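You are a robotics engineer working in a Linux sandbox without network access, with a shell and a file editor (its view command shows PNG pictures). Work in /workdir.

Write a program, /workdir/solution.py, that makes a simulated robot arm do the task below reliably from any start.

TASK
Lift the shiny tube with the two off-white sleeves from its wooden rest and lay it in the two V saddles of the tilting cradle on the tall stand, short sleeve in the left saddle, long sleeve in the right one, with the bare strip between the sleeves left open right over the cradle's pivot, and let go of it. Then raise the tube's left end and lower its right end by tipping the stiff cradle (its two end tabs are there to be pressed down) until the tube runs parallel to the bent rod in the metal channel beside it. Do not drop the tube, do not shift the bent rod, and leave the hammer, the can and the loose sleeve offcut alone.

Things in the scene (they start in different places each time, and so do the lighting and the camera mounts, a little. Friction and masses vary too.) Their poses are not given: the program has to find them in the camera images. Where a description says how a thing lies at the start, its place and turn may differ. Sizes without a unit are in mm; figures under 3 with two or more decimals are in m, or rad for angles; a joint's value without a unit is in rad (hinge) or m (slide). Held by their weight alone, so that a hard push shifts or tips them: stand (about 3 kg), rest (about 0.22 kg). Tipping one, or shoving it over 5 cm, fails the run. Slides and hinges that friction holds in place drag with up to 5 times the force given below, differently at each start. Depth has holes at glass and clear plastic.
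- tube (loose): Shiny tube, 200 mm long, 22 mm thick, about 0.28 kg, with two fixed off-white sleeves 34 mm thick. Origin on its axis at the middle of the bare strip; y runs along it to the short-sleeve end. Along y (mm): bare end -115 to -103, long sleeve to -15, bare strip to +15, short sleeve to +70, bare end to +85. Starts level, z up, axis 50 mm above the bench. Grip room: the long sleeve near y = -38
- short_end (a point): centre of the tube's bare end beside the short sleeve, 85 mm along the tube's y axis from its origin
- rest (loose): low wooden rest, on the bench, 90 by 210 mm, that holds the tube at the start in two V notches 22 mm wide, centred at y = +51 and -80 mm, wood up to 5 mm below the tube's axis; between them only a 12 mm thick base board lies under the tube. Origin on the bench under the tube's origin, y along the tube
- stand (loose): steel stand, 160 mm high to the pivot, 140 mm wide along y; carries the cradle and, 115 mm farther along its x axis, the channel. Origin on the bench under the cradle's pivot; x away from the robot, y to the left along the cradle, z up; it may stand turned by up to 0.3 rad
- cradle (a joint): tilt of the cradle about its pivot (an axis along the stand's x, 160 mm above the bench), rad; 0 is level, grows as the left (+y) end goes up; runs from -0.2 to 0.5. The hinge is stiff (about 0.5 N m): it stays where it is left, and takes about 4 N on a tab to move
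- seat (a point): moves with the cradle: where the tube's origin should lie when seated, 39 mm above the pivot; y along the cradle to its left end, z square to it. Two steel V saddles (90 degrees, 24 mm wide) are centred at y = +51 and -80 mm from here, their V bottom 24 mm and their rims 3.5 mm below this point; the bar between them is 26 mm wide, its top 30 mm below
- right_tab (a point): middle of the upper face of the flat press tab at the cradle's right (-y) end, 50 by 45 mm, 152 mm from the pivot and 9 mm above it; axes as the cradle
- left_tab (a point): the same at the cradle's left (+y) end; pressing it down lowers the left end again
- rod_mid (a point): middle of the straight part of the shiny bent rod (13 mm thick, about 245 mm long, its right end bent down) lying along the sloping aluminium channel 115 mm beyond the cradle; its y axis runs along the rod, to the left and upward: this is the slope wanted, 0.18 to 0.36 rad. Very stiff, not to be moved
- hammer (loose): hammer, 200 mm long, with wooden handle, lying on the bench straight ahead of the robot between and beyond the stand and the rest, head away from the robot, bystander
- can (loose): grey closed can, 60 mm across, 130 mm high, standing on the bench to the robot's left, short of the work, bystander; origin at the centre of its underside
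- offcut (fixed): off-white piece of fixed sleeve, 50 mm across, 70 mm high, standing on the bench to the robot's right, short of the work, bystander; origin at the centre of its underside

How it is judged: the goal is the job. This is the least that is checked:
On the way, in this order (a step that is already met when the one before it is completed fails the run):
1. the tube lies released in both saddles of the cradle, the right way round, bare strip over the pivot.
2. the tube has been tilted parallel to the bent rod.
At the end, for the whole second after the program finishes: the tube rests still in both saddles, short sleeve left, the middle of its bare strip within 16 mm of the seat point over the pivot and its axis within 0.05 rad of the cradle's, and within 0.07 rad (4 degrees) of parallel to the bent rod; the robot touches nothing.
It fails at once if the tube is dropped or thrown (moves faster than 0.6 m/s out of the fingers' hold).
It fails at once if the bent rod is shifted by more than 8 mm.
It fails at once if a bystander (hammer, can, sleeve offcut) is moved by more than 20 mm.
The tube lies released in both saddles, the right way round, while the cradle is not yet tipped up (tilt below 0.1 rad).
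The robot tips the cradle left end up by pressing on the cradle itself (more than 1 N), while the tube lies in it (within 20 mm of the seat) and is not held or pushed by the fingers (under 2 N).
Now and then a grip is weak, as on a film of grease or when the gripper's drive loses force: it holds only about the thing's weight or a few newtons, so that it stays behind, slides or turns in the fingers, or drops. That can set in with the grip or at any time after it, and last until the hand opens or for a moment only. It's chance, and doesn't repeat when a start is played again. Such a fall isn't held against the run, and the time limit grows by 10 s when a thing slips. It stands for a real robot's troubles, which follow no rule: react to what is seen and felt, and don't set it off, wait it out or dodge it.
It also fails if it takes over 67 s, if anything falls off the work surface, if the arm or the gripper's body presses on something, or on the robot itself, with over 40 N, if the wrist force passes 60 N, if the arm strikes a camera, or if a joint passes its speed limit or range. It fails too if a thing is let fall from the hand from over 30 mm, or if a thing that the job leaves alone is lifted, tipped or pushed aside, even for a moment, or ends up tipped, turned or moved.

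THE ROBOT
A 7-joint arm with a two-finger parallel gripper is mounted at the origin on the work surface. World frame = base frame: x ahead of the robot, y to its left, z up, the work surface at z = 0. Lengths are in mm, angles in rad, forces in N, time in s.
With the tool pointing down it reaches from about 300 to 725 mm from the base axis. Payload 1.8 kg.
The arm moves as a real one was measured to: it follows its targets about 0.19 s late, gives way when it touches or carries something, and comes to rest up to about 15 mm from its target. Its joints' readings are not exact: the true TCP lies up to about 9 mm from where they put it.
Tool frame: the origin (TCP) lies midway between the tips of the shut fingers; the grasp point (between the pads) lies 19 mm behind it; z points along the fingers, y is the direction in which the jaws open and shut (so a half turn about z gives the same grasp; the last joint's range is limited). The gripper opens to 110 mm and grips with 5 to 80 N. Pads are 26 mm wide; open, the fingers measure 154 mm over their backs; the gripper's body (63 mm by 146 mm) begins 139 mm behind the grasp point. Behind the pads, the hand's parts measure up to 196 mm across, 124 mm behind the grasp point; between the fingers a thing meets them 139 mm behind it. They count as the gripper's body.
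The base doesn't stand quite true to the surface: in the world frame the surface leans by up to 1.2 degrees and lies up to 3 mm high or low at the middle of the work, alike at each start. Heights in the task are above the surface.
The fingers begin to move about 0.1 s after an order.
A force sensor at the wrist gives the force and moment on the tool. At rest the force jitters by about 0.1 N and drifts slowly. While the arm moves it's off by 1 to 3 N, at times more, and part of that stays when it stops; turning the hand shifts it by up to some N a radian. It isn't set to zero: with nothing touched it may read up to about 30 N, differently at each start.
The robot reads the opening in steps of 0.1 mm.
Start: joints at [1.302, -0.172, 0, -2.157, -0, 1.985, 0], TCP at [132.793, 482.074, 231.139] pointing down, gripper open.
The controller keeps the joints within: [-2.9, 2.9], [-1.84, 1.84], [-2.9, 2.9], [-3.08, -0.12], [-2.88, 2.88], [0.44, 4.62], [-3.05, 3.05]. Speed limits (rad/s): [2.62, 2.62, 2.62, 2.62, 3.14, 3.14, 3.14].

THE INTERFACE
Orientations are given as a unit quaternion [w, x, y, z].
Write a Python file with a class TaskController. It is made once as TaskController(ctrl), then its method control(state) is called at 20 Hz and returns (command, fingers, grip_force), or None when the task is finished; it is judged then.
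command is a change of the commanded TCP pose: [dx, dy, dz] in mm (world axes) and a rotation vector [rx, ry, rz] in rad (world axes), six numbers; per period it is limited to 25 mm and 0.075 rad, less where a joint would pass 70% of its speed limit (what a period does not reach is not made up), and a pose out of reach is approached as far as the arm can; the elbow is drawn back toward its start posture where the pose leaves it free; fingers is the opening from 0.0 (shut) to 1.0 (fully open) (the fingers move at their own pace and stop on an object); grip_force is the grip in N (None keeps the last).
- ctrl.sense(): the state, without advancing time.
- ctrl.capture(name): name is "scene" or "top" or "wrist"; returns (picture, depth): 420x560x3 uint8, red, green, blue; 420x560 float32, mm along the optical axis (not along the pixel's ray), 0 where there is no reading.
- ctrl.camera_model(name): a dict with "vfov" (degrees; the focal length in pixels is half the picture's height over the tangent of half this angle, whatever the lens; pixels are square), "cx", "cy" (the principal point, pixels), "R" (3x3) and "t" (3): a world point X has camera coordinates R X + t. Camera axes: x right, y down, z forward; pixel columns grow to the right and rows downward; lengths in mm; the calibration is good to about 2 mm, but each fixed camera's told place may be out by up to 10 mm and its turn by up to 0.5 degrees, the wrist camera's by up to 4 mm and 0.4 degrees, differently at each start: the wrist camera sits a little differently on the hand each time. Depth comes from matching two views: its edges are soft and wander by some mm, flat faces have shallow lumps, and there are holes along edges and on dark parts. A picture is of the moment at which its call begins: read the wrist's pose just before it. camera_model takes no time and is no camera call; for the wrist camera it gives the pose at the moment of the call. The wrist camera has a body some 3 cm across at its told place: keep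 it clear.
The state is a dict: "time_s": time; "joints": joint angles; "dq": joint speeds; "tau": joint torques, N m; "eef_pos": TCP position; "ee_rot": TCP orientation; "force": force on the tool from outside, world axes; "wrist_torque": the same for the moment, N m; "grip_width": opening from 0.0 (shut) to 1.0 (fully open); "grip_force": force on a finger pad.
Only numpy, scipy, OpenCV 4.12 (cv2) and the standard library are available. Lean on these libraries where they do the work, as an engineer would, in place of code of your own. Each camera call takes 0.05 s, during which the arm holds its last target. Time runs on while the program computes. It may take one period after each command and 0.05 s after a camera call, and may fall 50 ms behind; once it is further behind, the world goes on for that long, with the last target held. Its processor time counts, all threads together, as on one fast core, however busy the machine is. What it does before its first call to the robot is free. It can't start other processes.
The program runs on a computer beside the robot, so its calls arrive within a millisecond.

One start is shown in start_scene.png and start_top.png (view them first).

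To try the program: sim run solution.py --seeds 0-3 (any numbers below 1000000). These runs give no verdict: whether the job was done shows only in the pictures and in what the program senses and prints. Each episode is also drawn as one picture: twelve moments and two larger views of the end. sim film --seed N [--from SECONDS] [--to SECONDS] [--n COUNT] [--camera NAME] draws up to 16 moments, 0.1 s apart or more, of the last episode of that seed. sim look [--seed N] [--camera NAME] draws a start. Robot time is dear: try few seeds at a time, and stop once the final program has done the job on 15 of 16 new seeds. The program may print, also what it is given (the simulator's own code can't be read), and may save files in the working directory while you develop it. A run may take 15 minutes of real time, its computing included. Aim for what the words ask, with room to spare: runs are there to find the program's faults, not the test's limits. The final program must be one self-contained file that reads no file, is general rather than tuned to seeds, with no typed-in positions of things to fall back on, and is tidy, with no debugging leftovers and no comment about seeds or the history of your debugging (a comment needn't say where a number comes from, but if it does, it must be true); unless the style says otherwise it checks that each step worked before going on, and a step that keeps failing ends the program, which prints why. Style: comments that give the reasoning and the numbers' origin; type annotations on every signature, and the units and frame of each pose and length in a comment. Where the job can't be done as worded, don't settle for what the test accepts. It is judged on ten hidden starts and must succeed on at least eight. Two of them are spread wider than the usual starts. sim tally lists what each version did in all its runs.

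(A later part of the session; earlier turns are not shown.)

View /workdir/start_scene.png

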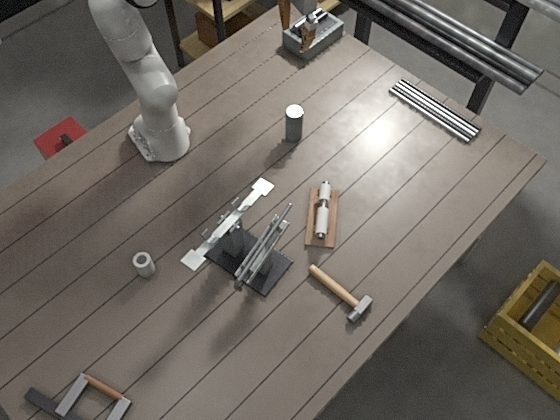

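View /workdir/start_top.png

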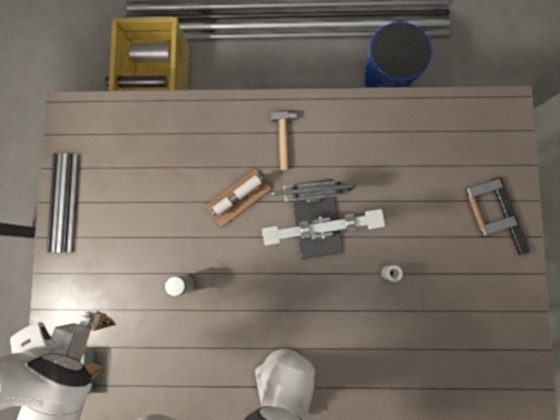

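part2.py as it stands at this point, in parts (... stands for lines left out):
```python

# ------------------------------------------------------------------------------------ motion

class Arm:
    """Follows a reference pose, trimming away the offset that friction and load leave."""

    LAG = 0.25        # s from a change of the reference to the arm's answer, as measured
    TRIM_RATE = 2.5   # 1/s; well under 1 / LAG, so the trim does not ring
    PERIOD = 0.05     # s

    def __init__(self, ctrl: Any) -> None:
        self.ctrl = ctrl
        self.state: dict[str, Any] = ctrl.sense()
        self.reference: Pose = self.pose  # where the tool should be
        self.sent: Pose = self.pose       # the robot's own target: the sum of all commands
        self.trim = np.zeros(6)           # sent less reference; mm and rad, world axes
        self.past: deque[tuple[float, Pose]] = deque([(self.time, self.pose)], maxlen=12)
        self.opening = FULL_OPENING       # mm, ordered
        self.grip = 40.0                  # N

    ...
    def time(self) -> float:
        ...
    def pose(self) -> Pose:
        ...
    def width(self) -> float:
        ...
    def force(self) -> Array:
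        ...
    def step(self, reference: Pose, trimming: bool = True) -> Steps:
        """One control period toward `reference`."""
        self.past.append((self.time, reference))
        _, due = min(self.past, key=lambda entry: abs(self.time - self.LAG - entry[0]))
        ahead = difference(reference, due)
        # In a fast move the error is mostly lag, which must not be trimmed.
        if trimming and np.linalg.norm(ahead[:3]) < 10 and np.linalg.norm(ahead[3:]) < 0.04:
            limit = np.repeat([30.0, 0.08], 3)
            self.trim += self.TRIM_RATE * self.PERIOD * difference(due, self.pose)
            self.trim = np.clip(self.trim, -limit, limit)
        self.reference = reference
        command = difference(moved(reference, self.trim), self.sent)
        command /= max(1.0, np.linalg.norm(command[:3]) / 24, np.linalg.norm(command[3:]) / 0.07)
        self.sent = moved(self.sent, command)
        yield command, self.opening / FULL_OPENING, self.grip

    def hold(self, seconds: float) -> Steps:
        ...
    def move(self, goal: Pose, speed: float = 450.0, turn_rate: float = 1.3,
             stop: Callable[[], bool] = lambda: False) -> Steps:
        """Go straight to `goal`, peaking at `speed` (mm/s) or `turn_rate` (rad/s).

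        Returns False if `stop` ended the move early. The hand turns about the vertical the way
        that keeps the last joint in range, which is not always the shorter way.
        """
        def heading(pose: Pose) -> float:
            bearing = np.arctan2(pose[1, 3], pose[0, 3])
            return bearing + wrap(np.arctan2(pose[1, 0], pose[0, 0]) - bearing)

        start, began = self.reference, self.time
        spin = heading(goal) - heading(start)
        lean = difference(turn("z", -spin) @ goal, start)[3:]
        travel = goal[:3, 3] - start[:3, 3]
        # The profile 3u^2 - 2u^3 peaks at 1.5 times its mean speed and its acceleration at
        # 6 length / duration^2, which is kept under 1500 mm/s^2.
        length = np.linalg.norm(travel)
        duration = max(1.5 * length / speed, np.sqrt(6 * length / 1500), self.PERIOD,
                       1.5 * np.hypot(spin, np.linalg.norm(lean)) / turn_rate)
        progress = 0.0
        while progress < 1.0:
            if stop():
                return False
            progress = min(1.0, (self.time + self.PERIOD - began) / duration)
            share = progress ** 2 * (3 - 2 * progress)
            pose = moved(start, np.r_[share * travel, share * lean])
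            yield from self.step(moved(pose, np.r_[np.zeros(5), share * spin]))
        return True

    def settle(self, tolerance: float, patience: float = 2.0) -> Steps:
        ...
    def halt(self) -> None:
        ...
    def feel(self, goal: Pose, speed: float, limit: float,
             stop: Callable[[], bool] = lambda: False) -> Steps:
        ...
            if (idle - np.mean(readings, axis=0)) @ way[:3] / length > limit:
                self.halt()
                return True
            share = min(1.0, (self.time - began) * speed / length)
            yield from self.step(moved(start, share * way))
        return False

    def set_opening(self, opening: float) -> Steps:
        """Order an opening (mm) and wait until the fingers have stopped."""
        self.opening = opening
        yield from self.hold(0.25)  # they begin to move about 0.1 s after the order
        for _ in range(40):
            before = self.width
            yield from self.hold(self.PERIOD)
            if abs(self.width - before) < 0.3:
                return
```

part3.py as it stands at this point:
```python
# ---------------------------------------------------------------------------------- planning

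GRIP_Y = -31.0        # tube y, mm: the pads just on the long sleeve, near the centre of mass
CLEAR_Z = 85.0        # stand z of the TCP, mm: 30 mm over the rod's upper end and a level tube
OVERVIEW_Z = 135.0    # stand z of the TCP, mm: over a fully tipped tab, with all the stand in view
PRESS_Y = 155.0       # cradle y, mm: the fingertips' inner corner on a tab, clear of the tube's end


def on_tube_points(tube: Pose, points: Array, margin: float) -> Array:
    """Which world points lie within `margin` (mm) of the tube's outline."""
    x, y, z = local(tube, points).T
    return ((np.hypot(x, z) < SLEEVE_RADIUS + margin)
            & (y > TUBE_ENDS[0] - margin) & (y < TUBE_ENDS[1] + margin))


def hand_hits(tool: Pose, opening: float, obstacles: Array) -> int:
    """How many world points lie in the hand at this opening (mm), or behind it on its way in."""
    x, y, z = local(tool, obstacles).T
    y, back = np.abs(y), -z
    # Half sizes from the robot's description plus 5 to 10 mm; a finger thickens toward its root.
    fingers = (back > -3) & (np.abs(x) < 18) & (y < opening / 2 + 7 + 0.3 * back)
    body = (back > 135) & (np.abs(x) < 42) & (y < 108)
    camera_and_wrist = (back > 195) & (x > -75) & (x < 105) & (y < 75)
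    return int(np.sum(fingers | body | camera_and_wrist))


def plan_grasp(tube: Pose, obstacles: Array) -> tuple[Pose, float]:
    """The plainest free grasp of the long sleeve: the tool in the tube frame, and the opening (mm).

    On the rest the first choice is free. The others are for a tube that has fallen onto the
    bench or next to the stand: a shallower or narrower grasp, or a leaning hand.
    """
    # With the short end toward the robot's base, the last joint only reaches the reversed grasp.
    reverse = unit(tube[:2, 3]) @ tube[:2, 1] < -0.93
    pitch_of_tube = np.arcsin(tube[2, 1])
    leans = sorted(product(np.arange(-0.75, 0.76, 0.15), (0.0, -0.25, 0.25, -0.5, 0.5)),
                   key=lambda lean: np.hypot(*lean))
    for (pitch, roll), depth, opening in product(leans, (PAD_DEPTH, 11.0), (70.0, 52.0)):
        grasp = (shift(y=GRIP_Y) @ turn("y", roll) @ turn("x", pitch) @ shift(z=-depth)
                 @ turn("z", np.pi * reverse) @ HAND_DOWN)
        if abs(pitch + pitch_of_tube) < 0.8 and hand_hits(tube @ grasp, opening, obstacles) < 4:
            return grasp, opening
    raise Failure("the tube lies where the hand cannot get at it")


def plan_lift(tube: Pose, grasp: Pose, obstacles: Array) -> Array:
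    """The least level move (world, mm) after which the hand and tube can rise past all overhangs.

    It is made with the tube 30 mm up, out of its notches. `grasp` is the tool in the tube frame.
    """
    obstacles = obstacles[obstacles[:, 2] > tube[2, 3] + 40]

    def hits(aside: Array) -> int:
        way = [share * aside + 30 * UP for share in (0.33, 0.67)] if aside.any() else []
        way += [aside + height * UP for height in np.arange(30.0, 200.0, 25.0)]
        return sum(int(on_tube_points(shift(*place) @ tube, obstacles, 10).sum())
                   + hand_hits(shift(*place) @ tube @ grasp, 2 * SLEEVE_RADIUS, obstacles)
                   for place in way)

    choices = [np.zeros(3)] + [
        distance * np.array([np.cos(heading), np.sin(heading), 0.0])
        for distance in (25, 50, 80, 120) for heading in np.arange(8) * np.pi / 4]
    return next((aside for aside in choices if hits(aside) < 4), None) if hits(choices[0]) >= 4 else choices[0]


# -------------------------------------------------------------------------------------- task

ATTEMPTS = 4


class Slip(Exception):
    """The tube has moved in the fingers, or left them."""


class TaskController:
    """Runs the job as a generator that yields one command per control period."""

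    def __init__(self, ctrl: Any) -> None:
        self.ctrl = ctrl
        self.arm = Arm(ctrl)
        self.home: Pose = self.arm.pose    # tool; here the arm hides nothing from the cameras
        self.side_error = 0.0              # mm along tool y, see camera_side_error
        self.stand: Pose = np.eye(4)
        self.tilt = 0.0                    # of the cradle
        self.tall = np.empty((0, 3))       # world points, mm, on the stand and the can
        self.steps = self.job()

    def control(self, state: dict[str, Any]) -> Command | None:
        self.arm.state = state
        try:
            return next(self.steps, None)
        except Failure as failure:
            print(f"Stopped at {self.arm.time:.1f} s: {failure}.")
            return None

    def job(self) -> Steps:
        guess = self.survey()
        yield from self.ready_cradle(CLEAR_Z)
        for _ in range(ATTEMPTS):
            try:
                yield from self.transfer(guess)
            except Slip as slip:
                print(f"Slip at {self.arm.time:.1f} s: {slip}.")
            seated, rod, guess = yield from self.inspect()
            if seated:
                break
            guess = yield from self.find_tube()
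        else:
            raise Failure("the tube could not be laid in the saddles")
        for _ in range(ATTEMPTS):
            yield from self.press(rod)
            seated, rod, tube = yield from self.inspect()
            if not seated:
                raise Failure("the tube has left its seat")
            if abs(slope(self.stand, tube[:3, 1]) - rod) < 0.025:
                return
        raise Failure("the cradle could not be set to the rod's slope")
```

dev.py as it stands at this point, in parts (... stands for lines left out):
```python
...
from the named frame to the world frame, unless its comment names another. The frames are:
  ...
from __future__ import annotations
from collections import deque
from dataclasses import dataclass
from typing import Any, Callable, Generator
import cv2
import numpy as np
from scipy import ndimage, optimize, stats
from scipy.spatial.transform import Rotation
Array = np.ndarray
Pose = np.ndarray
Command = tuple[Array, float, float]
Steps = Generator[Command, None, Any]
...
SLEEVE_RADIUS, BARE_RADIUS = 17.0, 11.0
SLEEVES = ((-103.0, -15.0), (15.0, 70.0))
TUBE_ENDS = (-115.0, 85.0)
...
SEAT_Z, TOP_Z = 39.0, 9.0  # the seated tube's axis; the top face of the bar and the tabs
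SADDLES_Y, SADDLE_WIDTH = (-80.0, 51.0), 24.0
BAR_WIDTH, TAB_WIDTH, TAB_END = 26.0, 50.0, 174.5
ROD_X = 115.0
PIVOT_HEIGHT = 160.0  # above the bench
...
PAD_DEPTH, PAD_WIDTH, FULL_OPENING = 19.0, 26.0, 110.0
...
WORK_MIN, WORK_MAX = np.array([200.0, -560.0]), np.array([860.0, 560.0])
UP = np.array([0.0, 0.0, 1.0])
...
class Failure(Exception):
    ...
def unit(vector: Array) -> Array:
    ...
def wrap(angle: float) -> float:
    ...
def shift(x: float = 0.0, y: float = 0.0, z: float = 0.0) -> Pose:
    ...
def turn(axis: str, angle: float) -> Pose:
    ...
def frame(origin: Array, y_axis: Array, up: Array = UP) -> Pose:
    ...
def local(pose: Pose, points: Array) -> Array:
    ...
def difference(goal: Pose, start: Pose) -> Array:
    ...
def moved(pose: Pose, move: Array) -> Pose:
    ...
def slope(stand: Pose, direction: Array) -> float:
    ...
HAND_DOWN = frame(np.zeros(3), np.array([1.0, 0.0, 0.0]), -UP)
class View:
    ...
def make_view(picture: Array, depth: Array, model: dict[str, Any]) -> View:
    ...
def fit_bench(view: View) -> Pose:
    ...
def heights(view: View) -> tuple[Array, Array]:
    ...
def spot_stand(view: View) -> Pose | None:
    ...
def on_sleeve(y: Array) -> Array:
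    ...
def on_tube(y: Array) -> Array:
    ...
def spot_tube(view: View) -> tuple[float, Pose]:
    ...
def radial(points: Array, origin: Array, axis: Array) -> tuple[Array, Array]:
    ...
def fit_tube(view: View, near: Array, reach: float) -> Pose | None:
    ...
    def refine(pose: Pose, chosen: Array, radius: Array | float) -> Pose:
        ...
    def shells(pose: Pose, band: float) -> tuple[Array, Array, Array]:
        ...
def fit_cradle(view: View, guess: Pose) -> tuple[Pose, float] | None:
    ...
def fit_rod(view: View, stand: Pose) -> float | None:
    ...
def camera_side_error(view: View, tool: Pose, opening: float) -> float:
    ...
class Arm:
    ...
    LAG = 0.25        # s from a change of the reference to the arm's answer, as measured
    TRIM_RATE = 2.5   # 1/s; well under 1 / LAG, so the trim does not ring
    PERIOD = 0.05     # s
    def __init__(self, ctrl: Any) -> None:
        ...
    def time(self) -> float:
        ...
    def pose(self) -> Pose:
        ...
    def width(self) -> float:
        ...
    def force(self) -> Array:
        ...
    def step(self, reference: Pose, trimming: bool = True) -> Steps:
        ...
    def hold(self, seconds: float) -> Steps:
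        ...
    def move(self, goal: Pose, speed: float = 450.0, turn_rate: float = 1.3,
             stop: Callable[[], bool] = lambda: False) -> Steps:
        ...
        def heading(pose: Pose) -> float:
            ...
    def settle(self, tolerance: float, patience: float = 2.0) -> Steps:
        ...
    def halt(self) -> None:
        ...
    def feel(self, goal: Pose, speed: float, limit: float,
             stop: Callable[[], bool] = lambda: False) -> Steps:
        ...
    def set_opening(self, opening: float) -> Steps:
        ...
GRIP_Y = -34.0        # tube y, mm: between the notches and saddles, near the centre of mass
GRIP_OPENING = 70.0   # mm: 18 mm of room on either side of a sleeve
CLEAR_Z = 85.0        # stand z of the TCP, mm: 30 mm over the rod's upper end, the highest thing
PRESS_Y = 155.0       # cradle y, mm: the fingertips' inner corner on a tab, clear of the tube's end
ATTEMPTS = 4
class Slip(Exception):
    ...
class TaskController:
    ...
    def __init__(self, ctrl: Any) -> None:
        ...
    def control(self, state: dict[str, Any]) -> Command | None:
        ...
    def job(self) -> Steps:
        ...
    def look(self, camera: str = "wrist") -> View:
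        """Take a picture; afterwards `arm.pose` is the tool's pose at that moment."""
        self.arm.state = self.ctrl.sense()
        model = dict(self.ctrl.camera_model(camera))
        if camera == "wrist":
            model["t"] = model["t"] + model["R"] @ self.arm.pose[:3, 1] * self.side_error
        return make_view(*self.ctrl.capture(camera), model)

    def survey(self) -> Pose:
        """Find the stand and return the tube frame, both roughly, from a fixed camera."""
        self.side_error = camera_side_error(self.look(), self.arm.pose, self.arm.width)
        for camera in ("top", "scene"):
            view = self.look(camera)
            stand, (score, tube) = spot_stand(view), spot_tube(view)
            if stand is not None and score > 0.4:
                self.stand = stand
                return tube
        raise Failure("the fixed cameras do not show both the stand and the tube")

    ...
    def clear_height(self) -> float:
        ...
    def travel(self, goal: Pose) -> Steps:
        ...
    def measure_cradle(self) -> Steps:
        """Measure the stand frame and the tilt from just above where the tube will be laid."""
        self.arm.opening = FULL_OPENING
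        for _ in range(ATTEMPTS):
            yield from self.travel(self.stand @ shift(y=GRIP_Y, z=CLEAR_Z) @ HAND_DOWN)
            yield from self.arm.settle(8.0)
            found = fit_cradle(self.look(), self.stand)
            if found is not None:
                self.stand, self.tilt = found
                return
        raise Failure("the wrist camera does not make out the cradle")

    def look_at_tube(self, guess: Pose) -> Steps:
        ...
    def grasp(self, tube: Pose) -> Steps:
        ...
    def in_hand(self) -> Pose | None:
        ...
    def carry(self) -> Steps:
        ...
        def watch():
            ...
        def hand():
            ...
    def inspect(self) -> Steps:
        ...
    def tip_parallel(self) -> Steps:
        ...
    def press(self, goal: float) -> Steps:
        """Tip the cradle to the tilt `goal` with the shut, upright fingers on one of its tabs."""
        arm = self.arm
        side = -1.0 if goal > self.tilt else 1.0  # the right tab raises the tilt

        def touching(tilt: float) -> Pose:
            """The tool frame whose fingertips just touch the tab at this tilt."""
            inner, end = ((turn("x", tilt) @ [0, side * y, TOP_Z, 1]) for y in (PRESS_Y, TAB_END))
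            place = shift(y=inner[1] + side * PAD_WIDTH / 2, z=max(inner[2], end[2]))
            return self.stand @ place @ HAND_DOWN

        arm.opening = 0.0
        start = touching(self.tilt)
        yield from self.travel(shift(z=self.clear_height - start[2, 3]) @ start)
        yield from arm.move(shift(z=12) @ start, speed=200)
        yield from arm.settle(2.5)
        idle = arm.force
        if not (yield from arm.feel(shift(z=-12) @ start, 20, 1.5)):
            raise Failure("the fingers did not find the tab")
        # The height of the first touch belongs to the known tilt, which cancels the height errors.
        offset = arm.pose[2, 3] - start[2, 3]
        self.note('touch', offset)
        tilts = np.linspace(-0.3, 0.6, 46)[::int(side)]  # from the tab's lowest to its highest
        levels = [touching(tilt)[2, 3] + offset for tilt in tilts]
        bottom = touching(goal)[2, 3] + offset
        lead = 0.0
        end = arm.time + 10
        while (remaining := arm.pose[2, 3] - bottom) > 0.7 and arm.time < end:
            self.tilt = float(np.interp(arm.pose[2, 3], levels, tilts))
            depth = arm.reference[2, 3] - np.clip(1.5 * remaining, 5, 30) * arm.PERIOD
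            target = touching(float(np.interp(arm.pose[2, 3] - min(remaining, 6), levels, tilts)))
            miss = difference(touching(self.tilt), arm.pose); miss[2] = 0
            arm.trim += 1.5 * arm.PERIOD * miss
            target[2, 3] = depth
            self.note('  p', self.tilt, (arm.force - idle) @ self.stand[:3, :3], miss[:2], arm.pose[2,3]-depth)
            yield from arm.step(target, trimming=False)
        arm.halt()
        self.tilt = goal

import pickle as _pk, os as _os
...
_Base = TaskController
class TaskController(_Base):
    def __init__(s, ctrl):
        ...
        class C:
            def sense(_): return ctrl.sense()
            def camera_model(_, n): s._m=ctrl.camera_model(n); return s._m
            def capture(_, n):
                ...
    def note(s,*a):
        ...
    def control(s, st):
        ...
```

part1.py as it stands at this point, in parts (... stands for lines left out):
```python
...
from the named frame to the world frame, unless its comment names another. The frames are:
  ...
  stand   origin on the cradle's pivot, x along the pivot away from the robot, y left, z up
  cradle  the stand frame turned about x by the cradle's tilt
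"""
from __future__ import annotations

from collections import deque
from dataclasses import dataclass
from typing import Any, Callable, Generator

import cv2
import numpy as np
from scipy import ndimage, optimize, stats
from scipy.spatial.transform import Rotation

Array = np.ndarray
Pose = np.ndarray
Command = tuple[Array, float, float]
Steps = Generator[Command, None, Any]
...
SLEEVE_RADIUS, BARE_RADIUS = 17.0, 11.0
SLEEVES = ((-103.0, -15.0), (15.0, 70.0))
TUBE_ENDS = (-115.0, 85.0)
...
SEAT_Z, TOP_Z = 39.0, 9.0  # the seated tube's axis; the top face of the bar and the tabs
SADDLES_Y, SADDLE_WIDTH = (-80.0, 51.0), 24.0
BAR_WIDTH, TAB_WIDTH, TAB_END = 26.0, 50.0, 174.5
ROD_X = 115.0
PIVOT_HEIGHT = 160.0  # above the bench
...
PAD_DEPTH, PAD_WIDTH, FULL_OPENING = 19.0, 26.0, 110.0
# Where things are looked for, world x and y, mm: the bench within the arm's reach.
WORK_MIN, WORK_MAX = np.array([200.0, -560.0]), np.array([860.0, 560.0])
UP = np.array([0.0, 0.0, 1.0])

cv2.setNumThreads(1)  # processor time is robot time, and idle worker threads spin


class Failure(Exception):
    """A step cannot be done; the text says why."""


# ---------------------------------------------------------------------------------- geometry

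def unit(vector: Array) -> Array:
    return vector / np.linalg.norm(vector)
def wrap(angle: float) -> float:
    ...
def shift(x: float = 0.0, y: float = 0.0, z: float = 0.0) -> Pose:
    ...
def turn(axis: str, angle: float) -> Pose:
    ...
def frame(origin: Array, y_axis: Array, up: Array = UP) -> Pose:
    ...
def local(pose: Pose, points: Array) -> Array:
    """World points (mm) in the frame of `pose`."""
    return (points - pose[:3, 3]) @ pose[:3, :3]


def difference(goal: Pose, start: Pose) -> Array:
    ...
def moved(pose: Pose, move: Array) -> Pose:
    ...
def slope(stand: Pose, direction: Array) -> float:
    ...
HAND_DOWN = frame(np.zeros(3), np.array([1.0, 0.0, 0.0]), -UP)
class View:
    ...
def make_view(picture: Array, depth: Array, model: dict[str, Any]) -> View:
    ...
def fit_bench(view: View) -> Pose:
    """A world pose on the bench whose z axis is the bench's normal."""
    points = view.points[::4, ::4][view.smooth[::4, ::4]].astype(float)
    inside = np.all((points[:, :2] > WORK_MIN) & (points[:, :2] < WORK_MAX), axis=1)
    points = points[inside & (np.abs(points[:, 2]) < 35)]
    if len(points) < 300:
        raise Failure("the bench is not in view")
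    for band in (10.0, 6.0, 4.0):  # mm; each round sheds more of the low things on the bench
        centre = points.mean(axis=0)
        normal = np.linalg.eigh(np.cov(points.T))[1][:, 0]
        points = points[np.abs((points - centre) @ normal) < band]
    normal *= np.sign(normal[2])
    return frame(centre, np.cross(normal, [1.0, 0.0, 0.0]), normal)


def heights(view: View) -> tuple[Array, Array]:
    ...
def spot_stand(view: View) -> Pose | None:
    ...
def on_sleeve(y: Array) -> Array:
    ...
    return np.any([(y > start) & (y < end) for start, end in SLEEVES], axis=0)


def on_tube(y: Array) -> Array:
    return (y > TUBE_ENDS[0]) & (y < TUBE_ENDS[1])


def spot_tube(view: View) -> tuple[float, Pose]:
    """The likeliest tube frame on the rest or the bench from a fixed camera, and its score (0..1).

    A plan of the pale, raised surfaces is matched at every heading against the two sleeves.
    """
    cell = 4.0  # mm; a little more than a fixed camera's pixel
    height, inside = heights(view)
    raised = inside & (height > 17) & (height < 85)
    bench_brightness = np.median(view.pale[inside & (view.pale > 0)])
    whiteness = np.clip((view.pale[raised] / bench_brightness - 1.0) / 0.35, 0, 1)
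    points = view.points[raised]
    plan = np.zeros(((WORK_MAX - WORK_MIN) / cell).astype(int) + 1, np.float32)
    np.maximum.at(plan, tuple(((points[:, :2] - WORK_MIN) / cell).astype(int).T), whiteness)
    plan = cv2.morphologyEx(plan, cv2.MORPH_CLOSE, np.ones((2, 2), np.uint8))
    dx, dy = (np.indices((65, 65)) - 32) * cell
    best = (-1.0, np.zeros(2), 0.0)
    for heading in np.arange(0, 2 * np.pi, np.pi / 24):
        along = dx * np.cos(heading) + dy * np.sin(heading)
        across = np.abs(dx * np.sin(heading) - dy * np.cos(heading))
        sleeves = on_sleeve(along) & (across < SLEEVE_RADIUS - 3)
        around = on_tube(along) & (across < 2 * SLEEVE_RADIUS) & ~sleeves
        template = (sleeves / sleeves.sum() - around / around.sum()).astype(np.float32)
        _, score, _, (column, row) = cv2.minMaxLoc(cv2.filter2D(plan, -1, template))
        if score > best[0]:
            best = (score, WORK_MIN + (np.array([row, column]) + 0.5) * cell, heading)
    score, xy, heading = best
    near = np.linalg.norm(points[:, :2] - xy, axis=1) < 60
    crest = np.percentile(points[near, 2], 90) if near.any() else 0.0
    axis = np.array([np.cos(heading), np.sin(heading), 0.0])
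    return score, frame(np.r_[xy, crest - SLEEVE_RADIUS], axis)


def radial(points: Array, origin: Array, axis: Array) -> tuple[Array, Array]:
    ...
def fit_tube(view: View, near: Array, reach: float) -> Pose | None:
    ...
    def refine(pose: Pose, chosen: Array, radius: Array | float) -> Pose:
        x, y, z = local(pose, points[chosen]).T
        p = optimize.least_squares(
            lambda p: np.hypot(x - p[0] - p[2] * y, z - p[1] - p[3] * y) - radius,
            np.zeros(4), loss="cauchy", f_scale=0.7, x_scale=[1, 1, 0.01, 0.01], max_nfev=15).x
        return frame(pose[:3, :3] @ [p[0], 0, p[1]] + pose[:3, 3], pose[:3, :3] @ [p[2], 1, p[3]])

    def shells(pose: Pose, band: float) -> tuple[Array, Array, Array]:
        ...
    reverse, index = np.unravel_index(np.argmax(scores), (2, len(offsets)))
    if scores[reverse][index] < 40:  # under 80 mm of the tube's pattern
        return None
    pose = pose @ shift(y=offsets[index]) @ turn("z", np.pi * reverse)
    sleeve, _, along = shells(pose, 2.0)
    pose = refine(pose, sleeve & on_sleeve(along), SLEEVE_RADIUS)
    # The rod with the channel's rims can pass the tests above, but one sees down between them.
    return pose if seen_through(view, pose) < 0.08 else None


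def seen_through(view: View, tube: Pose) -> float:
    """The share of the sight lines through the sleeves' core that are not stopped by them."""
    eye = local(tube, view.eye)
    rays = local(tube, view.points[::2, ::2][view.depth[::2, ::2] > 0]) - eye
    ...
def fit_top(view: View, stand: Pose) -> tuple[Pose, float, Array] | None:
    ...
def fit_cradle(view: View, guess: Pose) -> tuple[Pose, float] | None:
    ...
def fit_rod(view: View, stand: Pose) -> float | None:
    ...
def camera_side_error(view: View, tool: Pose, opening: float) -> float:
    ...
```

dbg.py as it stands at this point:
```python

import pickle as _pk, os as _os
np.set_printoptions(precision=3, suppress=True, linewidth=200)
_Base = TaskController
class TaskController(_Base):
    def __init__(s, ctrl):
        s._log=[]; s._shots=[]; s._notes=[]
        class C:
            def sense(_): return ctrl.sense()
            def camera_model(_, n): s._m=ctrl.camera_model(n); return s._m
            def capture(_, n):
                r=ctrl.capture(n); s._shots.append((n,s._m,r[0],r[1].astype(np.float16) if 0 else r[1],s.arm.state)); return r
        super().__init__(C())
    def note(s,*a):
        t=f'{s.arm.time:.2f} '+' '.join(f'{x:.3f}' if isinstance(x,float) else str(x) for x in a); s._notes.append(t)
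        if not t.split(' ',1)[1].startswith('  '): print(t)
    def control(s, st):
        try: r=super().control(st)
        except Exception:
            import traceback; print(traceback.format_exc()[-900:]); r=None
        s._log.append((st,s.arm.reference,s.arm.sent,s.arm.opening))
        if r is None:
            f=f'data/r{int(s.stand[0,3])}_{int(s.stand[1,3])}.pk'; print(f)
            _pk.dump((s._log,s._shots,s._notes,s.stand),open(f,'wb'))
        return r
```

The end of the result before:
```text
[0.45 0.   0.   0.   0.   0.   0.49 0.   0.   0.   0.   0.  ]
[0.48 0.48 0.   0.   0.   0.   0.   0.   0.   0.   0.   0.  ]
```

```bash
cd /workdir; sed -i 's/seen_through(view, pose) < 0.08/seen_through(view, pose) < 0.2/; s/^from typing import/from itertools import product\nfrom typing import/' part1.py
python3 - <<'E'
s=open('/workdir/part2.py').read()
s=s.replace('''        self.grip = 40.0                  # N
''','''        self.grip = FIRM_GRIP             # N
        self.unloaded = self.force        # the force sensor's offset
''')
s=s.replace('''class Arm:''','''FIRM_GRIP, LIGHT_GRIP = 50.0, 10.0  # N; the light one holds the tube's 2.7 N but lets it swivel


class Arm:''')
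s=s.replace('''        self.past.append((self.time, reference))
''','''        if np.linalg.norm(self.force - self.unloaded) > 38:  # the wrist may take 60 N
            raise Failure("the hand has run into something")
        self.past.append((self.time, reference))
''')
s=s.replace('''            pose = moved(start, np.r_[share * travel, share * lean])
''','''            pose = moved(start, np.r_[share * travel, share * lean])
            pose[:2, 3] *= max(1.0, inner / np.linalg.norm(pose[:2, 3]))
''').replace('''        progress = 0.0
''','''        # The way bends round the base rather than pass nearer than the arm can reach.
        inner = min(340.0, np.linalg.norm(start[:2, 3]), np.linalg.norm(goal[:2, 3]))
        progress = 0.0
''')
a=s.index("    def feel("); b=s.index("    def set_opening")
s=s[:a]+'''    def feel(self, goal: Pose, speed: float, limit: float) -> Steps:
        """Creep toward `goal` at `speed` (mm/s) until the force against the move passes `limit`.

        Returns whether it did. The force is taken relative to its value at the start.
        """
        readings = deque([self.force], maxlen=2)
        yield from self.hold(self.PERIOD)
        idle = (readings[0] + self.force) / 2
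        start, began = self.reference, self.time
        way = difference(goal, start)
        length = max(np.linalg.norm(way[:3]), 1e-6)
        while self.time - began < length / speed + 2 * self.LAG:
            readings.append(self.force)
            if (idle - np.mean(readings, axis=0)) @ way[:3] / length > limit:
                self.halt()
                return True
            share = min(1.0, (self.time - began) * speed / length)
            yield from self.step(moved(start, share * way))
        return False

'''+s[b:]
open('/workdir/part2.py','w').write(s)
E
cat > part3.py <<'E'
# ---------------------------------------------------------------------------------- planning

GRIP_Y = -31.0      # tube y, mm: the pads just on the long sleeve, near the centre of mass
FIRST_LIFT = 25.0   # mm: out of the notches, whose rims are 12 mm above the sleeves' underside
CLEAR_Z = 85.0      # stand z of the TCP, mm: 30 mm over the rod's upper end and a level tube
OVERVIEW_Z = 135.0  # stand z of the TCP, mm: over a fully tipped tab, with all the stand in view
PRESS_Y = 155.0     # cradle y, mm: the fingertips' inner corner on a tab, clear of the tube's end
STRAY_POINTS = 4    # fewer obstacle points than this are depth noise


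def in_tube(tube: Pose, points: Array, margin: float) -> Array:
    """Which world points lie within `margin` (mm) of the tube's outline."""
    x, y, z = local(tube, points).T
    return ((np.hypot(x, z) < SLEEVE_RADIUS + margin)
            & (y > TUBE_ENDS[0] - margin) & (y < TUBE_ENDS[1] + margin))


def in_hand(tool: Pose, opening: float, points: Array) -> Array:
    """Which world points lie in the hand at this opening (mm), or behind it on its way in."""
    x, y, z = local(tool, points).T
    y, back = np.abs(y), -z
    # Half sizes from the robot's description plus 5 to 10 mm; a finger thickens toward its root.
    fingers = (back > -3) & (np.abs(x) < 18) & (y < opening / 2 + 7 + 0.3 * back)
    body = (back > 135) & (np.abs(x) < 42) & (y < 108)
    camera_and_wrist = (back > 195) & (x > -75) & (x < 105) & (y < 75)
    return fingers | body | camera_and_wrist


def hand_along(tube: Pose) -> Pose:
    """The upright tool's turn in the tube frame, with the camera toward the short end if it can be.

    When the short end points at the robot's base, the last joint only reaches the other way round.
    """
    return turn("z", np.pi * (unit(tube[:2, 3]) @ unit(tube[:2, 1]) < -0.93)) @ HAND_DOWN


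def plan_grasp(tube: Pose, obstacles: Array) -> tuple[Pose, float]:
    """The plainest free grasp of the long sleeve: the tool in the tube frame, and the opening (mm).

    On the rest the first choice is free. The others are for a tube that has fallen onto the
    bench or next to the stand: a shallower or narrower grasp, or a leaning hand.
    """
    leans = sorted(product(np.arange(-0.75, 0.76, 0.15), (0.0, -0.25, 0.25, -0.5, 0.5)),
                   key=lambda lean: np.hypot(*lean))
    for (pitch, roll), depth, opening in product(leans, (PAD_DEPTH, 11.0, 7.0), (70.0, 52.0)):
        grasp = (shift(y=GRIP_Y) @ turn("y", roll) @ turn("x", pitch) @ shift(z=-depth)
                 @ hand_along(tube))
        tool = tube @ grasp
        wrist = np.linalg.norm((tool @ shift(z=-300))[:2, 3])  # mm from the base axis
        if (tool[2, 2] < -0.7 and 290 < wrist < 750
                and in_hand(tool, opening, obstacles).sum() < STRAY_POINTS):
            return grasp, opening
    raise Failure("the tube lies where the hand cannot get at it")


def plan_lift(tube: Pose, grasp: Pose, obstacles: Array) -> Array:
    """The least level move (world, mm) after the first lift that frees the way up of overhangs.

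    `grasp` is the tool in the tube frame. A tab of the cradle can reach over the tube's end.
    """
    obstacles = obstacles[obstacles[:, 2] > tube[2, 3] + FIRST_LIFT]
    headings = np.arange(8) * np.pi / 4
    for distance, heading in [(0, 0.0), *product((25, 50, 80, 120), headings)]:
        aside = distance * np.array([np.cos(heading), np.sin(heading), 0.0])
        way = [share * aside + FIRST_LIFT * UP for share in (0.33, 0.67)]
        way += [aside + height * UP for height in np.arange(FIRST_LIFT, 200.0, 25.0)]
        if all(np.sum(in_tube(shift(*place) @ tube, obstacles, 12)
                      | in_hand(shift(*place) @ tube @ grasp, 2 * SLEEVE_RADIUS, obstacles))
               < STRAY_POINTS for place in way):
            return aside
    return np.zeros(3)  # it touches something on every way, as when it leans on the stand


def plan_landing(place: Pose, grasp: Pose, held: Pose) -> list[Pose]:
    """Tool poses that bring the tube down to the tube frame `place`; the last one lays it there.

    `grasp` is the planned tool in the tube frame, `held` the tube as seen in the tool frame.
    A small difference is made up by the hand's pose. A tube that has swivelled far would swivel
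    on if the hand levelled it, so its low end lands first and the hand follows an arc about it.
    """
    tube = grasp @ held  # the tube as it is, in the frame of the tube as planned
    droop = -np.arctan2(tube[2, 1], tube[1, 1])
    if abs(droop) < 0.2:
        return [place @ np.linalg.inv(frame(tube[:3, 3], tube[:3, 1])) @ grasp]
    pinch_y = local(tube, (grasp @ shift(z=-PAD_DEPTH))[:3, 3])[1]
    pinch = (tube @ shift(y=pinch_y))[:3, 3]
    lever = TUBE_ENDS[int(droop > 0)] - pinch_y
    return [place @ shift(*-pinch) @ shift(0, pinch_y + lever * (1 - np.cos(angle)),
                                           lever * np.sin(angle)) @ grasp
            for angle in np.linspace(droop, 0, 2 + int(abs(droop) / 0.35))]


def touching_tab(side: int, tilt: float) -> Pose:
    """The upright tool in the stand frame when its shut fingertips rest on a tab at this tilt.

    `side` is +1 for the left tab and -1 for the right. A tab that rises outward touches the
    fingertips with its end, one that falls outward touches their inner corner.
    """
    inner, end = (turn("x", tilt) @ [0, side * y, TOP_Z, 1] for y in (PRESS_Y, TAB_END))
    return shift(y=inner[1] + side * PAD_WIDTH / 2, z=max(inner[2], end[2])) @ HAND_DOWN


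# -------------------------------------------------------------------------------------- task

ATTEMPTS = 4
CARRY_SPEED, CARRY_TURN_RATE = 230.0, 0.65  # mm/s, rad/s: the command limits at 10 pictures a second


class Dropped(Exception):
    """The tube is not between the pads."""


@dataclass
class Hold:
    """The tube in the hand as last measured."""
    tube: Pose     # in the tool frame
    pixels: Array  # mask of the wrist picture's pixels on the tube
    depths: Array  # their depths, mm


@dataclass
class Overview:
    """What one wrist picture from above the stand shows."""
    tube: Pose | None
    seated: bool
    rod_slope: float  # in the stand frame


class TaskController:
    """Runs the job as a generator that yields one command per control period."""

    def __init__(self, ctrl: Any) -> None:
        self.ctrl = ctrl
        self.arm = Arm(ctrl)
        self.home: Pose = self.arm.pose  # tool; from here the arm hides nothing from the cameras
        self.side_error = 0.0            # mm along tool y, see camera_side_error
        self.stand: Pose = np.eye(4)
        self.tilt = 0.0                  # of the cradle
        self.tall = np.empty((0, 3))     # points on the stand and the can, stand frame, mm
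        self.steps = self.job()

    def control(self, state: dict[str, Any]) -> Command | None:
        self.arm.state = state
        try:
            return next(self.steps, None)
        except Failure as failure:
            print(f"Stopped at {self.arm.time:.1f} s: {failure}.")
            return None

    def job(self) -> Steps:
        guess = self.survey()
        yield from self.measure_cradle()
        overview = yield from self.seat_tube(guess)
        for _ in range(ATTEMPTS):
            yield from self.press(overview.rod_slope)
            overview = yield from self.inspect()
            if not overview.seated:
                raise Failure("the tube has left its seat")
            miss = slope(self.stand, overview.tube[:3, 1]) - overview.rod_slope
            if abs(miss) < 0.025:  # about a third of what is allowed
                print(f"Done: the tube is seated and {miss:+.3f} rad from the rod's slope.")
                return
        raise Failure("the cradle could not be set to the rod's slope")

    def seat_tube(self, guess: Pose | None) -> Steps:
        """Fetch the tube from about the tube frame `guess` until an Overview shows it seated."""
        for _ in range(ATTEMPTS):
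            if self.tilt > 0.07:  # the tube must go in below 0.1
                yield from self.press(0.0)
                yield from self.inspect()
            tube, grasp, aside = yield from self.pick(guess)
            try:
                if not (yield from self.lift(tube, grasp, aside)):
                    guess = tube
                    continue
                yield from self.lay(self.seat, grasp)
            except Dropped:
                print(f"The tube fell from the hand at {self.arm.time:.1f} s.")
                yield from self.let_go()
            overview = yield from self.inspect()
            if overview.seated and self.tilt < 0.09:
                return overview
            guess = overview.tube
        raise Failure("the tube could not be laid in the saddles")

    @property
    def seat(self) -> Pose:
        """The tube frame of a seated tube."""
        return self.stand @ turn("x", self.tilt) @ shift(z=SEAT_Z)

    @property
    def clear_height(self) -> float:
        """World z (mm) at which the TCP passes over everything; tipping raises the cradle's end."""
        return self.stand[2, 3] + CLEAR_Z + 100 * abs(self.tilt)

    def travel(self, goal: Pose) -> Steps:
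        """Move the empty hand to a tool pose high over the work, rising first if it is lower."""
        rise = goal[2, 3] - self.arm.reference[2, 3]
        if rise > 10:
            yield from self.arm.move(shift(z=rise) @ self.arm.reference)
        yield from self.arm.move(goal)

    # ----- looking

    def look(self, camera: str = "wrist") -> View:
        """Take a picture; afterwards `arm.pose` is the tool's pose at that moment."""
        self.arm.state = self.ctrl.sense()
        model = dict(self.ctrl.camera_model(camera))
        if camera == "wrist":
            model["t"] = model["t"] + model["R"] @ self.arm.pose[:3, 1] * self.side_error
        return make_view(*self.ctrl.capture(camera), model)

    def scenery(self, view: View) -> Array:
        """A thinned cloud of all that a picture shows below the hand; world frame, mm."""
        points = view.points[::2, ::2][view.smooth[::2, ::2]]
        return points[points[:, 2] < self.clear_height - 15]

    def note_tall(self, view: View) -> None:
        """Remember what stands higher than the tube on its rest, since the hand hides it later."""
        points = local(self.stand, self.scenery(view))
        tall = (points[:, 2] > 90 - PIVOT_HEIGHT) & (np.linalg.norm(points, axis=1) < 700)
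        self.tall = np.vstack([self.tall, points[tall]])

    def survey(self) -> Pose:
        """Find the stand and return the tube frame, both roughly, from a fixed camera."""
        self.side_error = camera_side_error(self.look(), self.arm.pose, self.arm.width)
        for camera in ("top", "scene") * 2:
            view = self.look(camera)
            stand, tube = spot_stand(view), spot_tube(view)
            if stand is not None and tube is not None:
                self.stand = stand
                self.note_tall(view)
                return tube
        raise Failure("the fixed cameras do not show both the stand and the tube")

    def search(self) -> Steps:
        """Return the rough frame of a lost tube, taking the arm out of the picture if need be."""
        for _ in range(2):
            for camera in ("scene", "top"):
                tube = spot_tube(self.look(camera))
                if tube is not None:
                    return tube
            yield from self.travel(shift(z=self.clear_height - self.home[2, 3]) @ self.home)
            yield from self.arm.settle(15.0)
        raise Failure("the tube is nowhere to be seen")

    def measure_cradle(self) -> Steps:
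        """Measure the stand frame and the tilt from just above where the tube will be laid."""
        for _ in range(ATTEMPTS):
            yield from self.travel(self.stand @ shift(y=GRIP_Y, z=CLEAR_Z) @ HAND_DOWN)
            yield from self.arm.settle(8.0)
            view = self.look()
            found = fit_cradle(view, self.stand)
            if found is not None:
                self.stand, self.tilt = found
                self.note_tall(view)
                self.note('cradle', self.stand[:3, 3], self.tilt)
                return
        raise Failure("the wrist camera does not make out the cradle")

    def inspect(self) -> Steps:
        """Update the tilt and return an Overview.

        The tube, cradle and rod are measured in one picture, so the camera's turn drops out of
        the angles between them. At x = 42 mm both cradle and rod show between the open fingers.
        """
        self.arm.opening = FULL_OPENING
        yield from self.travel(self.stand @ shift(x=42, z=OVERVIEW_Z) @ HAND_DOWN)
        for _ in range(ATTEMPTS):
            yield from self.arm.settle(8.0)
            view = self.look()
            top, rod_slope = fit_top(view, self.stand), fit_rod(view, self.stand)
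            if top is None or rod_slope is None:
                continue
            self.tilt = top[1]
            tube = fit_tube(view, (self.seat @ shift(y=np.mean(TUBE_ENDS)))[:3, 3], 115)
            if tube is None:
                return Overview(fit_tube(view, self.stand[:3, 3], 350), False, rod_slope)
            x, y, z = np.abs(local(self.seat, tube[:3, 3]))
            askew = np.linalg.norm(tube[:3, 1] - self.seat[:3, 1])
            self.note('inspect', self.tilt, slope(self.stand, tube[:3,1]), rod_slope, local(self.seat, tube[:3, 3]), askew)
            # Allowed are 16 mm and 0.05 rad; the rest is left for the errors of this measurement.
            return Overview(tube, max(x, z) < 7 and y < 11 and askew < 0.04, rod_slope)
        raise Failure("the wrist camera does not make out the cradle and the rod")

    def measure_hold(self) -> Hold:
        """Measure the tube between the pads, or raise Dropped."""
        for _ in range(2):
            view, tool = self.look(), self.arm.pose
            pads = (tool @ shift(z=-PAD_DEPTH))[:3, 3]
            tube = fit_tube(view, pads, 150) if self.arm.width > 15 else None
            if tube is not None and in_tube(tube, pads, 2):
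                pixels = view.smooth & (view.pale > 0) & in_tube(tube, view.points, 2)
                self.note('hold', (np.linalg.inv(tool) @ tube)[:3, 3], (np.linalg.inv(tool) @ tube)[:3, 1], self.arm.width, self.arm.state['grip_force'])
                return Hold(np.linalg.inv(tool) @ tube, pixels, view.depth[pixels])
        raise Dropped

    def slipped(self, hold: Hold) -> bool:
        """Whether the tube has moved in the hand: a fifth of its pixels changed by over 4 mm."""
        depths = self.ctrl.capture("wrist")[1][hold.pixels]
        changed = np.abs(depths - hold.depths)[depths > 0] > 4
        self.note('  w', changed.mean(), self.arm.width, self.arm.state['grip_force'], self.arm.force - self.arm.unloaded, self.arm.pose[:3,3])
        return changed.size == 0 or changed.mean() > 0.2

    # ----- moving the tube

    def pick(self, guess: Pose | None) -> Steps:
        """Close the fingers on the tube.

        Returns its frame, the tool in that frame, and the move aside (see plan_lift).
        """
        arm = self.arm
        for _ in range(ATTEMPTS):
            arm.opening = FULL_OPENING
            if guess is None:
                guess = yield from self.search()
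            level = frame(guess[:3, 3], guess[:3, 1] * [1, 1, 0])
            above = level @ shift(y=GRIP_Y) @ hand_along(level)
            yield from self.travel(shift(z=self.clear_height - above[2, 3]) @ above)
            yield from arm.settle(10.0)
            view = self.look()
            tube = guess = fit_tube(view, guess[:3, 3], 170)
            if tube is None:
                continue
            obstacles = np.vstack([self.scenery(view), local(np.linalg.inv(self.stand), self.tall)])
            near = np.linalg.norm(obstacles - tube[:3, 3], axis=1) < 380
            obstacles = obstacles[near & ~in_tube(tube, obstacles, 6)]
            grasp, arm.opening = plan_grasp(tube, obstacles)
            aside = plan_lift(tube, grasp, obstacles)
            self.note('plan', tube[:3, 3], tube[:3, 1], grasp[:3, 3], grasp[:3, 2], arm.opening, aside)

            tool = tube @ grasp
            entry = tool @ shift(z=(self.clear_height - tool[2, 3]) / tool[2, 2])
            yield from arm.move(entry)
            yield from arm.move(tool @ shift(z=-55))  # the fingertips 19 mm short of the sleeve
            yield from arm.settle(4.0)
            guess = fit_tube(self.look(), tube[:3, 3], 140)
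            # A tube that is not where it was a moment ago is still rolling.
            if guess is not None and np.linalg.norm(guess[:3, 3] - tube[:3, 3]) < 15:
                tube, idle = guess, arm.force
                if (yield from arm.move(tube @ grasp, 100,
                                        stop=lambda: np.linalg.norm(arm.force - idle) > 8)):
                    yield from arm.settle(1.2)
                    arm.grip = FIRM_GRIP
                    yield from arm.set_opening(0.0)
                    self.note('grasped', arm.width, local(tube, arm.pose[:3, 3]))
                    if abs(arm.width - 2 * SLEEVE_RADIUS) < 8:
                        return tube, grasp, aside
                    yield from self.let_go()
            yield from arm.move(entry)
        raise Failure("the tube could not be gripped")

    def carry(self, hold: Hold, goals: list[Pose], speed: float = CARRY_SPEED) -> Steps:
        """Move through these tool poses, watching the tube; returns False as soon as it slips."""
        for goal in goals:
            if not (yield from self.arm.move(goal, speed, CARRY_TURN_RATE,
                                             stop=lambda: self.slipped(hold))):
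                print(f"The tube slipped in the fingers at {self.arm.time:.1f} s.")
                return False
        return True

    def lift(self, tube: Pose, grasp: Pose, aside: Array) -> Steps:
        """Raise the tube from the frame `tube`. If it slips there, put it back and return False.

        Only a fresh grip is sure to cure a weak one, and this is the nearest place to get one.
        """
        arm = self.arm
        try:
            hold = self.measure_hold()
            first = shift(z=FIRST_LIFT) @ arm.reference
            if (yield from self.carry(hold, [first], speed=60)):
                if aside.any():
                    yield from self.carry(hold, [shift(*aside) @ first])
                    return True
                if (yield from self.carry(hold, [shift(z=self.clear_height - first[2, 3]) @ first])):
                    return True
            yield from self.lay(tube, grasp)
        except Dropped:
            print(f"The tube stayed behind at {arm.time:.1f} s.")
            yield from self.let_go()
        return False

    def lay(self, place: Pose, grasp: Pose) -> Steps:
        """Carry the tube to the tube frame `place`, lower it until it is borne, and let go."""
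        arm = self.arm
        for _ in range(3 * ATTEMPTS):  # the way is planned anew after each slip
            hold = self.measure_hold()
            way = plan_landing(place, grasp, hold.tube)
            hang = way[0][2, 3] - way[-1][2, 3]  # mm by which the tube's low end hangs down
            goals = [shift(z=25) @ way[0]]
            if np.linalg.norm(way[0][:2, 3] - arm.reference[:2, 3]) > 30:
                goals[:0] = [shift(z=self.clear_height + hang - pose[2, 3]) @ pose
                             for pose in (arm.reference, way[0])]
            elif arm.reference[2, 3] < goals[0][2, 3]:
                break
            if (yield from self.carry(hold, goals)):
                yield from arm.settle(3.0)
                break
        else:
            raise Failure("the tube keeps slipping")

        hold = self.measure_hold()
        way = plan_landing(place, grasp, hold.tube)
        idle = arm.force

        def yielding() -> bool:
            """Ease the grip once the low end bears, so that the tube can swivel level."""
            load = np.linalg.norm(arm.force - idle)
            if load > 3 and len(way) > 1:
                arm.grip = LIGHT_GRIP
            return load > 12

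        for pose in way:
            if not (yield from arm.move(shift(z=9) @ pose, 70, stop=yielding)):
                arm.halt()
                break
        yield from arm.settle(1.5 if len(way) == 1 else 6.0, patience=1.2)
        # 2 N is a sure touch, yet a third of what it takes at a saddle to tip the cradle.
        for _ in range(3):  # a touch well above the place is a glance off a saddle's flank
            touched = yield from arm.feel(shift(z=-7) @ way[-1], 15, 2.0)
            height = arm.pose[2, 3] - way[-1][2, 3]
            self.note('landed', touched, local(place, (arm.pose @ hold.tube)[:3, 3]))
            if not touched or height < 5:
                break
        yield from self.let_go()

    def let_go(self) -> Steps:
        """Open the fingers, 13 mm clear of a sleeve, and draw them back past the tube."""
        arm = self.arm
        yield from arm.hold(0.1)
        yield from arm.set_opening(60.0)
        if arm.width < 50:
            raise Failure("the fingers do not open")
        yield from arm.move(arm.reference @ shift(z=-45))

    # ----- tipping the cradle

    def press(self, goal: float) -> Steps:
        """Tip the cradle to the tilt `goal` with the shut, upright fingers on one of its tabs."""
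        arm = self.arm
        side = -1 if goal > self.tilt else 1

        def touching(tilt: float) -> Pose:
            return self.stand @ touching_tab(side, tilt)

        arm.opening = 0.0
        start = touching(self.tilt)
        yield from self.travel(shift(z=self.clear_height + 20 - start[2, 3]) @ start)
        yield from arm.move(shift(z=10) @ start, speed=200)
        yield from arm.settle(2.5)
        idle = arm.force
        if not (yield from arm.feel(shift(z=-15) @ start, 15, 1.5)):
            raise Failure("the fingers did not find the tab")
        # The height of the first touch belongs to the known tilt, which cancels the height errors.
        offset = arm.pose[2, 3] - start[2, 3]
        self.note('touch', offset)
        tilts = np.linspace(-0.3, 0.6, 46)[::side]  # from the tab's lowest to its highest
        levels = [touching(tilt)[2, 3] + offset for tilt in tilts]
        bottom = touching(goal)[2, 3] + offset
        end = arm.time + 10
        # The arm gives way under the load, so its target sinks until the measured height is right.
        while (remaining := arm.pose[2, 3] - bottom) > 0 and arm.time < end:
            self.note('  p', remaining, (arm.force - idle) @ self.stand[:3, :3], arm.pose[2,3]-arm.reference[2,3])
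            # The stiffest hinge takes 5 x 0.5 N m / 0.155 m = 16 N; about 25 N tips the stand.
            if np.linalg.norm(arm.force - idle) > 23:
                arm.halt()
                yield from arm.move(shift(z=20) @ arm.reference)
                raise Failure("the cradle does not yield to a safe force")
            speed = np.clip(1.5 * remaining, 5, 30)  # mm/s; slow near the end, as the arm lags
            now, next_ = (touching(np.interp(arm.pose[2, 3] - lead, levels, tilts))
                          for lead in (0.0, speed * arm.LAG))
            # Keeping to the tab's arc stops the fingers from dragging the stand.
            arm.trim += 1.5 * arm.PERIOD * difference(now, arm.pose) * [1, 1, 0, 1, 1, 1]
            next_[2, 3] = arm.reference[2, 3] - speed * arm.PERIOD
            yield from arm.step(next_, trimming=False)
        arm.halt()
E
python3 - <<'E'
s=open('/workdir/part1.py').read()
s=s.replace('''def spot_tube(view: View) -> tuple[float, Pose]:
    """The likeliest tube frame on the rest or the bench from a fixed camera, and its score (0..1).
''','''def spot_tube(view: View) -> Pose | None:
    """The tube frame on the rest or the bench from a fixed camera, good to about 25 mm.
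''')
s=s.replace('''    near = np.linalg.norm(points[:, :2] - xy, axis=1) < 60
    crest = np.percentile(points[near, 2], 90) if near.any() else 0.0
''','''    SC.append(score)
    if score < 0.45:  # a tube in full view scores about 0.8
        return None
    crest = np.percentile(points[np.linalg.norm(points[:, :2] - xy, axis=1) < 60, 2], 90)
''').replace("return score, frame(","return frame(").replace("class Failure","SC=[]\nclass Failure")
s=s.replace('''    """World points (mm) in the frame of `pose`."""''','''    """World points (mm, along the last axis) in the frame of `pose`."""''')
open('/workdir/part1.py','w').write(s)
s=open('/workdir/part3.py').read()
s=s.replace("    x, y, z = local(tube, points).T\n    return ((np.hypot","    x, y, z = np.moveaxis(local(tube, points), -1, 0)\n    return ((np.hypot")
open('/workdir/part3.py','w').write(s)
E
cat > dbg.py <<'E'

import pickle as _pk, os as _os
np.set_printoptions(precision=3, suppress=True, linewidth=200)
_Base = TaskController
class TaskController(_Base):
    def __init__(s, ctrl):
        s._log=[]; s._shots=[]; s._notes=[]; s._m=None
        class C:
            def sense(_): return ctrl.sense()
            def camera_model(_, n): s._m=ctrl.camera_model(n); return s._m
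            def capture(_, n):
                r=ctrl.capture(n)
                if s._m is not None: s._shots.append((s._m,r[0],r[1],s.arm.state,n))
                s._m=None; return r
        super().__init__(C())
    def note(s,*a):
        t=f'{s.arm.time:.2f} '+' '.join(f'{x:.3f}' if isinstance(x,float) else str(x) for x in a); s._notes.append(t)
        if not t.split(' ',1)[1].startswith('  '): print(t)
    def inject(s,r): return r
    def control(s, st):
        try: r=super().control(st)
        except Exception:
            import traceback; print(traceback.format_exc()[-900:]); r=None
        s._log.append((st,s.arm.reference,s.arm.sent,s.arm.opening))
        if r is None:
            f=f'data/r{int(s.stand[0,3])}_{int(s.stand[1,3])}'; print(f,np.round(SC,2))
            open(f+'.txt','w').write('\n'.join(s._notes))
            _pk.dump((s._log,s._shots[:34],s.stand),open(f+'.pk','wb'))
            return None
        return s.inject(r)
E
cat part1.py part2.py part3.py dbg.py > dev.py; sim run dev.py --seeds 2-5
```

```text
seed 2: ran (29.48 s, 0.18 s of it while the program computed)
  peaks (forces smoothed over 0.04 s; joint_speed as a share of its limit): {'wrist_N': 5.53, 'joint_speed': 0.29}
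  printed:
    2.83 cradle [560.934 157.465 161.298] 0.008
    4.58 plan [ 638.162 -154.463   52.599] [ 0.236  0.972 -0.018] [  0. -31. -19.] [ 0.  0. -1.] 70.000 [0. 0. 0.]
    8.88 grasped 30.645 [  2.175 -31.264 -20.339]
    8.88 hold [ 32.706  -0.301 -20.631] [ 1.    -0.009 -0.002] 30.645 49.972
    10.93 hold [ 33.901  -0.159 -20.443] [ 1.    -0.008  0.004] 30.645 49.990
    14.68 hold [ 33.462  -0.231 -20.4  ] [ 1.    -0.008  0.004] 30.645 49.991
    17.13 landed True [0.388 0.111 2.19 ]
    19.53 inspect 0.007 0.007 0.258 [ 1.1   -2.652 -0.399] 0.000
    23.23 touch -1.124
    28.08 inspect 0.247 0.248 0.258 [ 1.298 -2.921 -0.062] 0.003
    Done: the tube is seated and -0.010 rad from the rod's slope.
    data/r560_157 [0.85]
seed 3: ran (30.49 s, 0.19 s of it while the program computed)
  peaks (forces smoothed over 0.04 s; joint_speed as a share of its limit): {'wrist_N': 6.84, 'joint_speed': 0.37}
  printed:
    3.48 cradle [ 454.024 -197.075  163.072] -0.006
    5.18 plan [559.241 126.89   54.586] [ 0.284  0.959 -0.01 ] [  0. -31. -19.] [ 0.  0. -1.] 70.000 [0. 0. 0.]
    9.08 grasped 30.645 [  0.989 -29.492 -19.935]
    9.08 hold [ 30.571  -0.125 -19.86 ] [ 1.    -0.002  0.003] 30.645 50.009
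    11.13 hold [ 30.9    -0.106 -19.715] [ 1.    -0.004  0.007] 30.645 50.005
    14.78 hold [ 31.345  -0.12  -19.684] [ 1.    -0.003  0.007] 30.645 50.005
    17.28 landed True [ 1.041 -0.729  0.687]
    19.63 inspect -0.007 -0.006 0.311 [-0.097 -4.879  1.25 ] 0.006
    23.38 touch -5.278
    29.08 inspect 0.303 0.299 0.312 [-0.25  -4.002  1.775] 0.007
    Done: the tube is seated and -0.013 rad from the rod's slope.
    data/r454_-197 [0.85]
seed 4: ran (31.65 s, 0.2 s of it while the program computed)
  peaks (forces smoothed over 0.04 s; joint_speed as a share of its limit): {'wrist_N': 5.07, 'joint_speed': 0.36}
  printed:
    2.15 cradle [526.287 302.357 159.833] 0.026
    4.35 plan [ 582.995 -110.506   50.564] [ 0.202  0.979 -0.02 ] [  0. -31. -19.] [ 0.  0. -1.] 70.000 [0. 0. 0.]
    9.70 grasped 30.645 [  1.693 -31.06  -20.584]
    9.70 hold [ 33.088  -0.292 -20.703] [ 1.    -0.009 -0.001] 30.645 49.997
    11.75 hold [ 32.438  -0.191 -20.546] [ 1.    -0.009  0.004] 30.645 49.995
    16.15 hold [ 32.97   -0.236 -20.538] [ 1.    -0.009  0.004] 30.645 49.995
    18.75 landed True [ 0.774 -0.476  1.479]
    21.45 inspect 0.026 0.026 0.360 [ 1.971 -3.237 -0.679] 0.005
    25.05 touch 0.423
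    30.25 inspect 0.356 0.359 0.359 [ 1.768 -3.15  -0.068] 0.003
    Done: the tube is seated and +0.000 rad from the rod's slope.
    data/r526_302 [0.83]
seed 5: ran (31.49 s, 0.19 s of it while the program computed)
  peaks (forces smoothed over 0.04 s; joint_speed as a share of its limit): {'wrist_N': 4.91, 'joint_speed': 0.41}
  printed:
    3.29 cradle [ 433.4   -254.185  157.981] 0.056
    5.49 plan [455.604 214.315  47.048] [0.569 0.822 0.003] [  0. -31. -19.] [ 0.  0. -1.] 70.000 [0. 0. 0.]
    9.64 grasped 30.645 [  1.007 -29.692 -19.726]
    9.64 hold [ 30.788  -0.301 -20.158] [ 1.    -0.003  0.001] 30.645 49.996
    11.79 hold [ 31.208  -0.299 -20.001] [ 1.    -0.003  0.005] 30.645 49.997
    16.34 hold [ 30.812  -0.371 -19.968] [ 1.    -0.001  0.005] 30.645 49.996
    18.24 landed True [ 0.882 -0.494  1.864]
    20.94 inspect 0.055 0.053 0.343 [-0.693 -4.403  0.839] 0.003
    24.69 touch -0.061
    30.09 inspect 0.338 0.344 0.342 [-0.966 -3.893  1.502] 0.006
    Done: the tube is seated and +0.002 rad from the rod's slope.
    data/r433_-254 [0.84]
seed 2 drawn, picture: /workdir/pics/film_16_2.png
seed 3 drawn, picture: /workdir/pics/film_16_3.png
seed 4 drawn, picture: /workdir/pics/film_16_4.png
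seed 5 drawn, picture: /workdir/pics/film_16_5.png
4 run
```

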